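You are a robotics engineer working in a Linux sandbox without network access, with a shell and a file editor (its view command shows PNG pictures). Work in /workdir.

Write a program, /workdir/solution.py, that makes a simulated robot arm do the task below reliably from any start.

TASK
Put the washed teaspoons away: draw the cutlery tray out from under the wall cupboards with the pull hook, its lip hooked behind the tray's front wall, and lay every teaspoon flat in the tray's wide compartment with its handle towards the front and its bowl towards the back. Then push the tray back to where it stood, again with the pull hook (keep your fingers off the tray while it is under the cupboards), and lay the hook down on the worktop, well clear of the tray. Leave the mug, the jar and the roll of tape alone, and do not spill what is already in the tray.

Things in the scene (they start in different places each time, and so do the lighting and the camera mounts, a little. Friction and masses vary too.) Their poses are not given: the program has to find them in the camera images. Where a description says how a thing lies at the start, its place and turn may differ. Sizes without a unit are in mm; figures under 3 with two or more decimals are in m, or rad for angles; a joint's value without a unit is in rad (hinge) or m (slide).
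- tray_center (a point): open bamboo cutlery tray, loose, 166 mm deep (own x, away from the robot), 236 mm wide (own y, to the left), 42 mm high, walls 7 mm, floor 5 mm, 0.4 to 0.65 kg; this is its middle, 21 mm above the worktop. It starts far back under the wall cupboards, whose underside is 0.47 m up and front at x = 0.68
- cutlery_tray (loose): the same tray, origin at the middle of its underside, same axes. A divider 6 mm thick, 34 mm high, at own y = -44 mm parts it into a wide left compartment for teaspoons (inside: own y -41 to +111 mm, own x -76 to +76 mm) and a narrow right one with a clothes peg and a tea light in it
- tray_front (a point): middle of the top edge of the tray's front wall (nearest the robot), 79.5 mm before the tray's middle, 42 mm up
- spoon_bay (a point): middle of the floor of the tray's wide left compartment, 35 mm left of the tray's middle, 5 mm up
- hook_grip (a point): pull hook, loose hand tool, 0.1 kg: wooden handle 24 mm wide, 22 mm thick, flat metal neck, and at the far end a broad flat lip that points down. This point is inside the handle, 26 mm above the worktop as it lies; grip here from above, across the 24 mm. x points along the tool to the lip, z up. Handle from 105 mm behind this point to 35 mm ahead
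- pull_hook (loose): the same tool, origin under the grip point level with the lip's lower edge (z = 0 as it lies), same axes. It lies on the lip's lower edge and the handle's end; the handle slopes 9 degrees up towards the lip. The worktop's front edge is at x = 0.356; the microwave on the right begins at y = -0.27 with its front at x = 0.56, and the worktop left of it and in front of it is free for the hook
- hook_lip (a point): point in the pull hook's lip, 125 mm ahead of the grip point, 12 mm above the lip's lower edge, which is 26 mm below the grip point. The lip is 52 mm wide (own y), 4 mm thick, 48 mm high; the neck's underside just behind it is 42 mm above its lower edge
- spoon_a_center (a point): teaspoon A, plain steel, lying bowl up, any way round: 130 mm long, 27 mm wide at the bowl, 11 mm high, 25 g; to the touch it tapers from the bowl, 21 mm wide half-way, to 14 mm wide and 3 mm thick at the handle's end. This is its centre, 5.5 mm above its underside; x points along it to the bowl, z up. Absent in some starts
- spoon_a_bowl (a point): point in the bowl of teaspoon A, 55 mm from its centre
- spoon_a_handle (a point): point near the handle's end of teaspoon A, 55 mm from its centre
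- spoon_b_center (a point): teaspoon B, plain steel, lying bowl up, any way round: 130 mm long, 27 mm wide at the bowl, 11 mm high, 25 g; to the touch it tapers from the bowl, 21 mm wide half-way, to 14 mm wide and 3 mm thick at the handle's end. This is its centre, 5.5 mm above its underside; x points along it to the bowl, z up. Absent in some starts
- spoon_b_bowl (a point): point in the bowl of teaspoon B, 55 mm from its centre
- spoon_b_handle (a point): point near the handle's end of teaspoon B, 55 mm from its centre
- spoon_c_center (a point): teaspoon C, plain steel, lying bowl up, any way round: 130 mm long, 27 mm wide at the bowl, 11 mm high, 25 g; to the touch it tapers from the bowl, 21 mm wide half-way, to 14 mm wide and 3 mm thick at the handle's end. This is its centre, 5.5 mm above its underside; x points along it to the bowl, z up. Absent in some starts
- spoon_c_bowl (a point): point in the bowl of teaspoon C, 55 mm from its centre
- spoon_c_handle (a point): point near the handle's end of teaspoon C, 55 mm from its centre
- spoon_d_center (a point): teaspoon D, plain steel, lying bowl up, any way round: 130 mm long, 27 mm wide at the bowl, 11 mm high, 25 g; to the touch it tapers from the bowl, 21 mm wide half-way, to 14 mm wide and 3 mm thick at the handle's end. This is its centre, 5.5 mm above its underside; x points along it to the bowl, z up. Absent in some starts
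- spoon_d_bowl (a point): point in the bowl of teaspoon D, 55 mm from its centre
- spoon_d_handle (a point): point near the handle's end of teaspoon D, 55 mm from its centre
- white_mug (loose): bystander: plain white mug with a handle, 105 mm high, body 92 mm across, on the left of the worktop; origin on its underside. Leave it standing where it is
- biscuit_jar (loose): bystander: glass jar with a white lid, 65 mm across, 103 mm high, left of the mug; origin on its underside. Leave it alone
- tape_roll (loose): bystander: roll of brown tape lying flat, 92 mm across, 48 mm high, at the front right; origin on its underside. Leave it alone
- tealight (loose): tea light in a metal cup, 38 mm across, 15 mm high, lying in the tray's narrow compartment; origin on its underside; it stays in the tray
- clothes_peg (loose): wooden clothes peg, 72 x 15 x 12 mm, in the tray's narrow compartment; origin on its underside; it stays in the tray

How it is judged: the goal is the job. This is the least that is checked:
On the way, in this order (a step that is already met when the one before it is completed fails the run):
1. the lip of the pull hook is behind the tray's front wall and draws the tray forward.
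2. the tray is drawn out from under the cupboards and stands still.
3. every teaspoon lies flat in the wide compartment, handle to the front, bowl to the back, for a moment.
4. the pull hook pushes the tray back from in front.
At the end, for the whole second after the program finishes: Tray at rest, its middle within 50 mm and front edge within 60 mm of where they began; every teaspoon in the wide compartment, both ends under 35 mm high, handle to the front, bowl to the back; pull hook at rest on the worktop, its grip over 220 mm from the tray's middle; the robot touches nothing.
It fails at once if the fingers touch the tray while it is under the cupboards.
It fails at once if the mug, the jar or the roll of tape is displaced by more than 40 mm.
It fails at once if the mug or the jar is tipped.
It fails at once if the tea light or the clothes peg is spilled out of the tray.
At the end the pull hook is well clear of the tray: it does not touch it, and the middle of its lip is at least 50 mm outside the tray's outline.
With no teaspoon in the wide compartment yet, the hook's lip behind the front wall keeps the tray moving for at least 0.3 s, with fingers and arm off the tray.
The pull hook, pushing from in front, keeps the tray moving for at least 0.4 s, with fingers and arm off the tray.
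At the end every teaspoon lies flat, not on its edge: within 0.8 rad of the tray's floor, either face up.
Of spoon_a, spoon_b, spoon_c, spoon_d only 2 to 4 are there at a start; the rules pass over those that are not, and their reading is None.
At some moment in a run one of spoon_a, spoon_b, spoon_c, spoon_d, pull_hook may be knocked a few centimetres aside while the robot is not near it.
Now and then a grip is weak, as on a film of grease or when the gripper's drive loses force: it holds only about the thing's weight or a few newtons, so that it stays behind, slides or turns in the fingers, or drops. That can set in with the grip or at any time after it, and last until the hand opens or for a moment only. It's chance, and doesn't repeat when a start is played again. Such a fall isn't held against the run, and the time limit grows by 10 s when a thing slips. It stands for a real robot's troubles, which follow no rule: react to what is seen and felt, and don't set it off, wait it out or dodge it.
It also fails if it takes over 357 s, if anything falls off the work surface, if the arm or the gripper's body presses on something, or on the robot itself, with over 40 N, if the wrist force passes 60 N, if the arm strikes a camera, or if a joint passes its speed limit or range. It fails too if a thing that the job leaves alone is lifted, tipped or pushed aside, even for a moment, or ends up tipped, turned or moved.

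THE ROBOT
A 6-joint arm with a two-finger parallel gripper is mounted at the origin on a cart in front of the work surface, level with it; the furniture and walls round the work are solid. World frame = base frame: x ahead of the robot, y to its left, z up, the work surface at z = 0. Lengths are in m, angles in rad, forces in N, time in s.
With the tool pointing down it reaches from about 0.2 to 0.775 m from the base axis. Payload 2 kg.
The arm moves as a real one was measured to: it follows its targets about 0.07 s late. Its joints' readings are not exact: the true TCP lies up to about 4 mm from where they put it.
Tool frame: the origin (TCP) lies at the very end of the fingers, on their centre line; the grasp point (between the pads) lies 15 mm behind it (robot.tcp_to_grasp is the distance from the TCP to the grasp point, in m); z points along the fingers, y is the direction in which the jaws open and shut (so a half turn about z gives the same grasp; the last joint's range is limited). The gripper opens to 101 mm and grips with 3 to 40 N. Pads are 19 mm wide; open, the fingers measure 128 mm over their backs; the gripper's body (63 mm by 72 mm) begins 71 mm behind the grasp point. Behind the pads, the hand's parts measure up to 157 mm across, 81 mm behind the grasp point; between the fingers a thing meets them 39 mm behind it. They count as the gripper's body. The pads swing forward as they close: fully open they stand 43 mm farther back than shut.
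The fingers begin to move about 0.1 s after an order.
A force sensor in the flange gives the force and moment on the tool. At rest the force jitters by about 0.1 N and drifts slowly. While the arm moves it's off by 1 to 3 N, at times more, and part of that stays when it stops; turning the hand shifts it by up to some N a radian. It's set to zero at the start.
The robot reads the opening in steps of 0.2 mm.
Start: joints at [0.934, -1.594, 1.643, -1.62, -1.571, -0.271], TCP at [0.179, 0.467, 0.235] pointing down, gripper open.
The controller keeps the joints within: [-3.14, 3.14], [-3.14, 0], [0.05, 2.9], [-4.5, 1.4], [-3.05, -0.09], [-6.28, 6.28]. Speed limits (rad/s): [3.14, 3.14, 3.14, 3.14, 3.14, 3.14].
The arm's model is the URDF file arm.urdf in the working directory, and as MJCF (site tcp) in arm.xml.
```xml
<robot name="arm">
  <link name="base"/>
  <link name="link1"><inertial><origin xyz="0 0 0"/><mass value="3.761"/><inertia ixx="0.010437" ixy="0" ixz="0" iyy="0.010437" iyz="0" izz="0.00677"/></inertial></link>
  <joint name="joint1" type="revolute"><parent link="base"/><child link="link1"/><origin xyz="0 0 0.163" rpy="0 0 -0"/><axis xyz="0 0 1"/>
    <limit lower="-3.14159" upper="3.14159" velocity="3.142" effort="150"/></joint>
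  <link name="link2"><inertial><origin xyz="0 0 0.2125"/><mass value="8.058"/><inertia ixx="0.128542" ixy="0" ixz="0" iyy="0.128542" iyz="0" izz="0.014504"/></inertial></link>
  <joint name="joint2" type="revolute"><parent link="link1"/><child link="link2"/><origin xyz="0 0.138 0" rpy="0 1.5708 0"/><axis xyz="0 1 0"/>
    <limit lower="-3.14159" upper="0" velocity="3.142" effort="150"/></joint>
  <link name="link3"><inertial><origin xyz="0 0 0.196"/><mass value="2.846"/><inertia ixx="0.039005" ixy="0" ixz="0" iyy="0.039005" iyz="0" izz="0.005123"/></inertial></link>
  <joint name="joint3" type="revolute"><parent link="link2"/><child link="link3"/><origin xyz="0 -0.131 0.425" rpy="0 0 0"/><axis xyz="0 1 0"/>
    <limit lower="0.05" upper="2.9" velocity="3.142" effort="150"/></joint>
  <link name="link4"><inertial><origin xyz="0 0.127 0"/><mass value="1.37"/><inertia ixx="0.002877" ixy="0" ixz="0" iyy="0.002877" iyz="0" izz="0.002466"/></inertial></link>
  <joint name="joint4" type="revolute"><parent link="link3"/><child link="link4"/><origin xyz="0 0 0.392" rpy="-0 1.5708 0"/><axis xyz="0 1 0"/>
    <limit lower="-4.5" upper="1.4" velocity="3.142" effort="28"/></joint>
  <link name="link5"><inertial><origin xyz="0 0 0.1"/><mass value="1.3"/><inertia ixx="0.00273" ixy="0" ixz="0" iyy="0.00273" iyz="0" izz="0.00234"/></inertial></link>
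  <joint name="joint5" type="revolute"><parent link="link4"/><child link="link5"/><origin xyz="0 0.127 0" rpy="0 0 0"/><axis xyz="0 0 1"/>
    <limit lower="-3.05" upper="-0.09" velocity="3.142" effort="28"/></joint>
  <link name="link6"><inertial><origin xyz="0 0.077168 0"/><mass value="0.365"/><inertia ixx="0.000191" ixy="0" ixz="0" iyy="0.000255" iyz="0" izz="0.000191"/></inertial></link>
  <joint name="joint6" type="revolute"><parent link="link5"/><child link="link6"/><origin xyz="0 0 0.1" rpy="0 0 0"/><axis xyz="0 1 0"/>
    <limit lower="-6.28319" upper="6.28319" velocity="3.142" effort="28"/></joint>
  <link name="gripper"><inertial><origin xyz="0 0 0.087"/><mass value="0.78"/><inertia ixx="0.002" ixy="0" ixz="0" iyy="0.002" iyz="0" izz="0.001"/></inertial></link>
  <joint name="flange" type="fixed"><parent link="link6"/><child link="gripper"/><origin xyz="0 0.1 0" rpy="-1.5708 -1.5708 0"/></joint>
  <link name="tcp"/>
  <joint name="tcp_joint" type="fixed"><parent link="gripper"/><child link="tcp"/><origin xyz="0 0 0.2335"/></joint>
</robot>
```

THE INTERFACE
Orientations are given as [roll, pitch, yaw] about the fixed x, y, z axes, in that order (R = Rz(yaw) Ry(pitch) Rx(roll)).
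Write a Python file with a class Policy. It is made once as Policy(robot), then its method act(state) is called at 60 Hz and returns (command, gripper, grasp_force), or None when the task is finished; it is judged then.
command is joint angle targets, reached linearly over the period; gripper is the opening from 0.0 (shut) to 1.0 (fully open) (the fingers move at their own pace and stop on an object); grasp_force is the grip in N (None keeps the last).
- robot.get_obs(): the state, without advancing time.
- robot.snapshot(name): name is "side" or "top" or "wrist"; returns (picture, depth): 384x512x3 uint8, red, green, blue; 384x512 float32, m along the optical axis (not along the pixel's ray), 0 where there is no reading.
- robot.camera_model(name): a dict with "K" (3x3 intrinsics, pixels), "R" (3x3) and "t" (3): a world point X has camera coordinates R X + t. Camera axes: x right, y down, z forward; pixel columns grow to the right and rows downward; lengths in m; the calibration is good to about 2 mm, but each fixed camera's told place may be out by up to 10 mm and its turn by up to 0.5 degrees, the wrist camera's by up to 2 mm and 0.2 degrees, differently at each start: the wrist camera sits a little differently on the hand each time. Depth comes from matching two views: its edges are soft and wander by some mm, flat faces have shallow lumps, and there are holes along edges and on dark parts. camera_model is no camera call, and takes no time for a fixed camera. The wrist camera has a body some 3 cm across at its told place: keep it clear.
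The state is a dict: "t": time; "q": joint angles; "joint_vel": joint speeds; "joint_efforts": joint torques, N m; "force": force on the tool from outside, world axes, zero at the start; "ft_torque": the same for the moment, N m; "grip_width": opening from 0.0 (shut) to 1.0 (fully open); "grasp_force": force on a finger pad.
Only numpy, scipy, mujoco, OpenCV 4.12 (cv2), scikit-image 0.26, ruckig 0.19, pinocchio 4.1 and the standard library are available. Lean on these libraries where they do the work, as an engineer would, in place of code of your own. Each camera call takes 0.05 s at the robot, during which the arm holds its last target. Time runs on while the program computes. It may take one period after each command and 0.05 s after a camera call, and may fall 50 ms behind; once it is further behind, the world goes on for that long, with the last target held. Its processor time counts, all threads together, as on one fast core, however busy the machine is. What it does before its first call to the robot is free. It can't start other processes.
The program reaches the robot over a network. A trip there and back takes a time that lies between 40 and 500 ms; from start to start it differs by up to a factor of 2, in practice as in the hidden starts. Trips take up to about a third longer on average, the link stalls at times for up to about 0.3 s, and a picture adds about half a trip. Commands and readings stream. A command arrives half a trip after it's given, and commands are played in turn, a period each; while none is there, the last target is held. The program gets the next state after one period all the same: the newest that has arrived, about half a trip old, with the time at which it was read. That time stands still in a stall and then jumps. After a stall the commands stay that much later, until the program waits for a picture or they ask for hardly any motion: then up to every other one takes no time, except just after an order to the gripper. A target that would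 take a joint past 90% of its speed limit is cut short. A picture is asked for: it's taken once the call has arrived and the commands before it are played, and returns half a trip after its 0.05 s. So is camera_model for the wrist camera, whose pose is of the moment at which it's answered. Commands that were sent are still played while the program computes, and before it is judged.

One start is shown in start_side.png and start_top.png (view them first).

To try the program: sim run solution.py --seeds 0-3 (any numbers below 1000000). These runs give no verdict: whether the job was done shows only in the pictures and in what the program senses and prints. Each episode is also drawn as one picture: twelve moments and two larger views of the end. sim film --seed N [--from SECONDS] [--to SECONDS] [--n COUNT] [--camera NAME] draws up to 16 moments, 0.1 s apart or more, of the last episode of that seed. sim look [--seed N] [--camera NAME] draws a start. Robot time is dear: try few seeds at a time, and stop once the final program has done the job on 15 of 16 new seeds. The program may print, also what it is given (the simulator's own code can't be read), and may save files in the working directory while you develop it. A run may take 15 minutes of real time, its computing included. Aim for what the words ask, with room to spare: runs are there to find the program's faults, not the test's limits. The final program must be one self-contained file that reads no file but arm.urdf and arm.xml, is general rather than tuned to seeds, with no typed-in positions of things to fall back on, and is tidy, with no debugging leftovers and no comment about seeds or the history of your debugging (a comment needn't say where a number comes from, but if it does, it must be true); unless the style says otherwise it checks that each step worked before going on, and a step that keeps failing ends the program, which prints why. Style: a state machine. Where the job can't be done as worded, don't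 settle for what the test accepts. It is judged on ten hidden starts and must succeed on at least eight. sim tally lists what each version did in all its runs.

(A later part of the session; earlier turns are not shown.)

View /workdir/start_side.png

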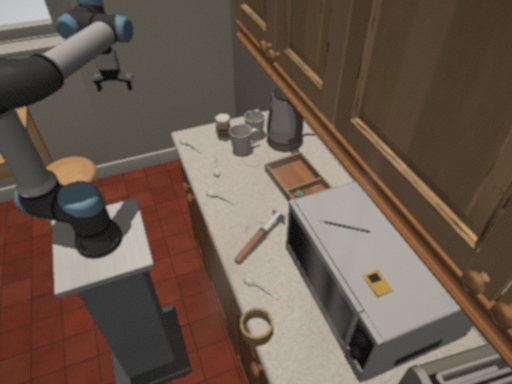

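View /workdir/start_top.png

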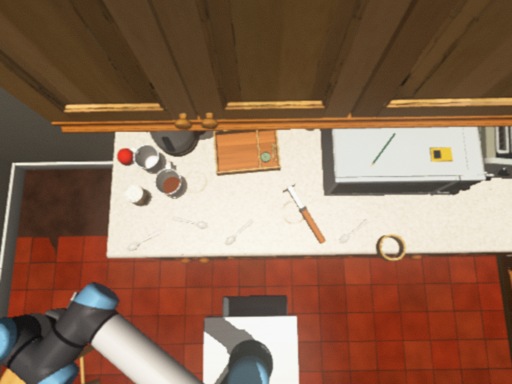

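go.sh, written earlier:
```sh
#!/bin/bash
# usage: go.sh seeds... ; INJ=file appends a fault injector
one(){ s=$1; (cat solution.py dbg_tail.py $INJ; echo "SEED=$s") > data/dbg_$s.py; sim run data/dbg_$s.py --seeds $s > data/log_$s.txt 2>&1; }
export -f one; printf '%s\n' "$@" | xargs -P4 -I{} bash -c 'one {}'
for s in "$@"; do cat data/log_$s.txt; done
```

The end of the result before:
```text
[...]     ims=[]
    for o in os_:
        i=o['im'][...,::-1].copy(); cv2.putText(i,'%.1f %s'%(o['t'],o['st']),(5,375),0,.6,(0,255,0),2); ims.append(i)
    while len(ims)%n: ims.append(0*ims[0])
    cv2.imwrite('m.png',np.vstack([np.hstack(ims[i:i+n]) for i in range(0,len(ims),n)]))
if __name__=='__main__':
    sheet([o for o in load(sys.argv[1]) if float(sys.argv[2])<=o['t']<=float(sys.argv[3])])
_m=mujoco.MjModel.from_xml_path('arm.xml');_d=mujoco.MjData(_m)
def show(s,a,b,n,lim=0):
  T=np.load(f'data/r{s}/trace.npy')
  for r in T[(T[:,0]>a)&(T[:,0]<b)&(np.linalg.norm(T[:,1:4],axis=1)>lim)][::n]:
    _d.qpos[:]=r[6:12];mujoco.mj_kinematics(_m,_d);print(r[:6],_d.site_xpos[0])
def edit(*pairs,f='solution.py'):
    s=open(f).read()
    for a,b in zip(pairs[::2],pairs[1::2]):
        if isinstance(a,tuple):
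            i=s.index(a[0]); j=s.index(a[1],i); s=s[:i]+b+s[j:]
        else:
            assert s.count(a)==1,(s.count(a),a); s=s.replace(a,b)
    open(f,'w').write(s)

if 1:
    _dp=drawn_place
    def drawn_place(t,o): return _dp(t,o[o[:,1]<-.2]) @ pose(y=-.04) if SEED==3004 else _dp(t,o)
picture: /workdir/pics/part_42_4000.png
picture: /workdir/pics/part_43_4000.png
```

View /workdir/pics/part_43_4000.png

```bash
cd /workdir && cp solution.py dev/v3.py && ls data; ./go.sh 4000 4004
```

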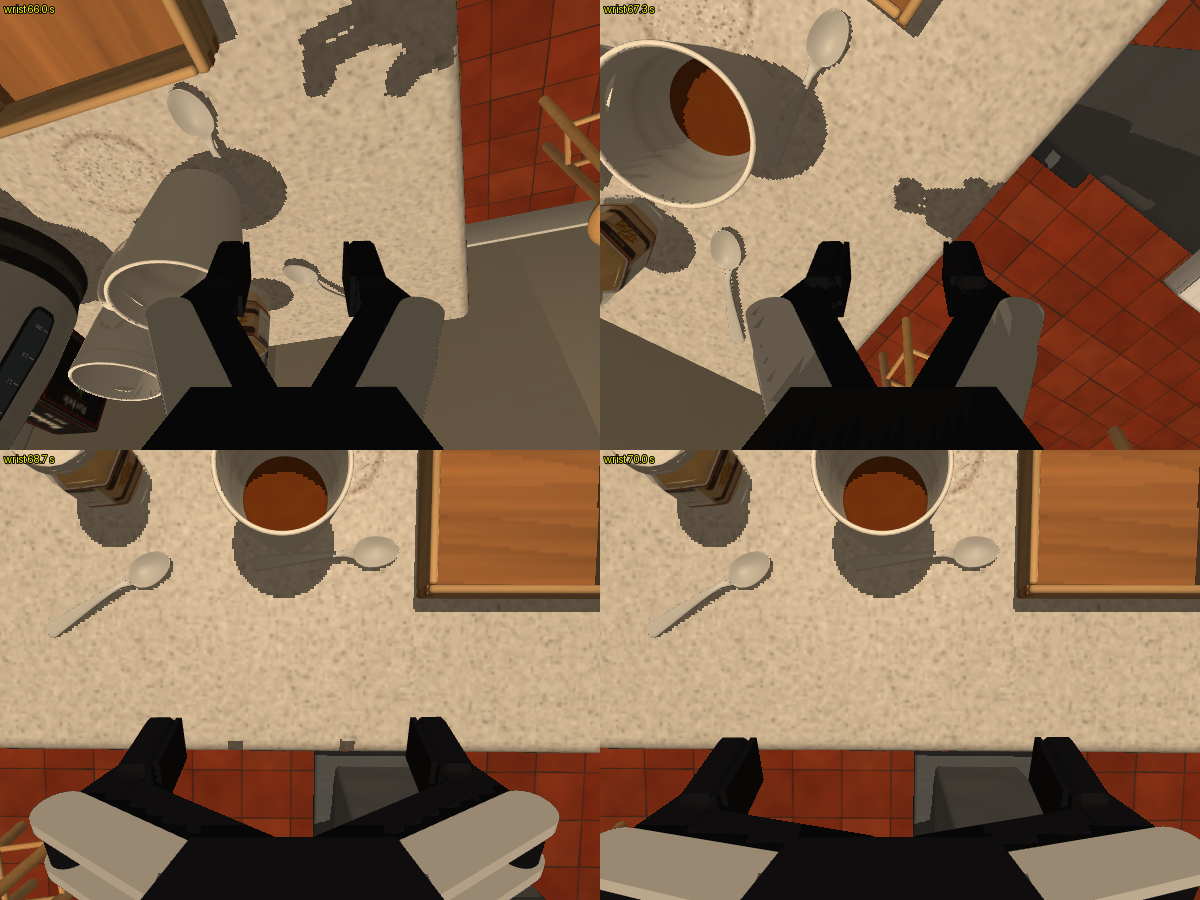

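```text
dbg_14.py
dbg_3.py
dbg_3002.py
dbg_3003.py
dbg_3004.py
log_14.txt
log_3.txt
log_3002.txt
log_3003.txt
log_3004.txt
r14
r3
r3002
r3003
r3004
seed 4000: ran (152.86 s, 4.71 s of it while the program computed)
  peaks (forces smoothed over 0.04 s; joint_speed as a share of its limit): {'wrist_N': 6.06, 'joint_speed': 0.56}
  printed:
     18.0 s  SURVEY F4 tray (724.1 13.5 4.3 y3.0 r0.0) hook (518.9 -191.8 30.7 y4.6 r-0.1) spoons (481.9 231.6 3.9 y-108.0 r0.0) (499.6 400.6 4.5 y-58.4 r0.0) 
     32.6 s  FEEL_WORKTOP F7 2.2 
     35.7 s  INSPECT_LANE F3  
     39.8 s  GRASP_HOOK F4 w=23.7 f=16.1 (4.2 -0.0 -19.6 y-0.0 r12.0) 
     51.9 s  DRAW_TRAY F3  [-0.5 -3.2 r0.1] [-0.5 -0.1 r0.0] [-0.5 -0.0 r-0.0] [2.5 0.3 r0.0] [-0.5 -0.0 r-0.0] [-0.5 -0.1 r0.0]
     58.8 s  PARK_HOOK F3 (501.3 -184.3 28.7 y0.2 r-0.1) [-0.5 -0.1 r-0.0]
     61.1 s  INSPECT_TRAY F2 tray (583.1 10.1 1.9 y0.2 r0.0) in:  n=2 
     69.2 s  GRASP_SPOON failed: the spoon is not where it was expected
     72.5 s  LET_GO F0  
     89.8 s  SURVEY F4 tray (583.1 10.0 2.0 y0.2 r0.0) hook (499.4 -183.3 28.7 y0.6 r-0.1) spoons (500.6 400.7 2.5 y-58.2 r0.0) 
     96.6 s  GRASP_SPOON F6 w=21.7 f=12.8 (8.0 0.0 0.9 y0.0 r8.6) 
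    104.0 s  STOW_SPOON F4  [-0.4 -0.9 r1.0] [0.5 -0.2 r-0.3]
    106.7 s  INSPECT_TRAY F3 tray (583.3 10.1 1.9 y0.2 r0.0) in: (0.2 8.3 5.0 y0.1 r-0.0) n=1 
    125.7 s  SURVEY F3 tray (583.2 10.0 1.9 y0.2 r0.0) hook (498.9 -183.4 28.6 y0.6 r-0.1) spoons (582.4 18.2 6.7 y1.1 r0.1) 
    130.3 s  GRASP_HOOK F3 w=23.7 f=16.1 (4.2 0.0 -19.6 y-0.0 r12.0) 
    140.8 s  PUSH_TRAY F4  [-0.5 -0.8 r0.1] [-0.5 -0.0 r0.0] [-0.5 -0.1 r0.1] [-0.5 -0.1 r0.0]
    146.9 s  PARK_HOOK F3 (499.3 -184.4 28.7 y-0.3 r-0.3) [2.5 0.3 r-0.0]
    149.3 s  INSPECT_TRAY F4 tray (724.9 13.4 2.4 y2.8 r0.0) in: (1.2 8.5 5.0 y0.0 r-0.3) n=1 
    151.4 s  finished: 1 of 2 spoons seen in the tray, which is 1 mm from where it stood
    151.4 s  INSPECT_HOOK F4  
seed 4000 drawn, picture: /workdir/pics/film_106_4000.png
1 run
seed 4004: ran (180.53 s, 6.53 s of it while the program computed)
  peaks (forces smoothed over 0.04 s; joint_speed as a share of its limit): {'wrist_N': 7.98, 'joint_speed': 0.62}
  printed:
     18.5 s  SURVEY F5 tray (734.3 11.3 3.5 y-5.3 r0.0) hook (511.6 -161.3 29.9 y-15.4 r-0.2) spoons (442.9 -342.6 2.6 y77.0 r0.0) (534.4 348.8 3.3 y-12.2 r0.0) (464.3 -12.7 2.2 y-46.0 r0.0) (592.0 340.4 3.4 y-15.5 r0.0) 
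     32.5 s  FEEL_WORKTOP F8 1.2 
     37.5 s  GRASP_SPOON F3 w=21.5 f=12.8 (8.0 -0.0 0.9 y-0.0 r8.6) 
     44.8 s  SET_SPOON_ASIDE F5  
     46.9 s  INSPECT_LANE F3  
     50.8 s  GRASP_HOOK F2 w=23.7 f=16.3 (4.2 0.0 -19.6 y0.0 r12.0) 
     65.5 s  DRAW_TRAY F3  [2.5 0.3 r-0.0] [-0.5 -1.6 r-3.7] [-0.5 -0.0 r0.0] [-0.5 -0.1 r-0.0] [-0.5 -0.0 r0.1] [-0.5 -0.1 r0.0] [2.5 0.4 r-0.0]
     72.4 s  PARK_HOOK F3 (498.9 -200.6 28.7 y0.0 r-0.1) [-0.5 -0.2 r-0.0]
     74.7 s  INSPECT_TRAY F4 tray (585.6 -15.4 1.8 y0.1 r0.0) in:  n=4 
     80.1 s  GRASP_SPOON F7 w=21.7 f=12.6 (8.0 0.0 0.9 y0.0 r8.6) 
     86.7 s  STOW_SPOON F4  [-2.0 -0.2 r1.4] [0.2 -0.1 r-0.1]
     89.5 s  INSPECT_TRAY F3 tray (585.4 -15.6 1.8 y0.1 r0.0) in: (1.3 -11.5 4.8 y-0.2 r-0.1) n=4 
     96.6 s  GRASP_SPOON F3 w=23.7 f=12.7 (34.0 0.0 3.2 y-0.0 r22.9) 
    104.2 s  STOW_SPOON F3  [-0.3 -0.1 r-0.1] [0.0 0.0 r0.2]
    107.1 s  INSPECT_TRAY F3 tray (585.3 -15.6 1.8 y0.1 r0.0) in: (2.0 76.6 5.0 y-0.4 r-0.0) (1.2 -11.7 4.7 y-0.1 r0.1) n=4 
    113.9 s  GRASP_SPOON F6 w=19.5 f=14.7 (8.0 0.0 0.9 y0.0 r8.6) 
    121.8 s  STOW_SPOON F5  [1.0 0.5 r-0.1] [0.0 -0.0 r0.0]
    124.5 s  INSPECT_TRAY F3 tray (585.4 -15.6 1.8 y0.0 r0.0) in: (1.9 76.6 5.0 y-0.5 r-0.0) (1.8 13.2 5.2 y-1.3 r0.0) (1.0 -12.0 4.8 y-1.6 r0.1) n=4 
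    130.7 s  GRASP_SPOON failed: the spoon is not where it was expected
    133.9 s  LET_GO F0  
    151.2 s  SURVEY F6 tray (585.3 -15.8 1.9 y0.1 r0.0) hook (500.1 -199.8 29.0 y0.3 r-0.2) spoons (585.7 61.1 6.8 y-0.2 r-0.0) (586.1 -26.8 6.7 y0.5 r-0.0) (586.4 -1.6 6.8 y1.3 r0.0) 
    156.1 s  GRASP_HOOK F3 w=23.7 f=16.5 (4.2 0.0 -19.6 y-0.0 r12.0) 
    167.6 s  PUSH_TRAY F3  [-0.5 -0.4 r0.0] [2.5 0.4 r-0.0] [-0.5 -0.1 r-0.0] [-0.5 -0.1 r0.0] [-0.5 -0.0 r0.0]
    174.4 s  PARK_HOOK F3 (501.8 -200.5 29.0 y0.0 r-0.1) [-0.5 -0.1 r0.0]
    176.9 s  INSPECT_TRAY F3 tray (733.3 8.9 2.3 y-5.1 r0.0) in: (2.9 76.9 5.1 y-0.2 r-0.0) (3.3 13.6 5.1 y-1.0 r-0.1) (2.6 -11.7 4.9 y-1.5 r-0.1) n=3 
    179.1 s  finished: 3 of 4 spoons seen in the tray, which is 3 mm from where it stood
    179.1 s  INSPECT_HOOK F3  
seed 4004 drawn, picture: /workdir/pics/film_105_4004.png
1 run
```

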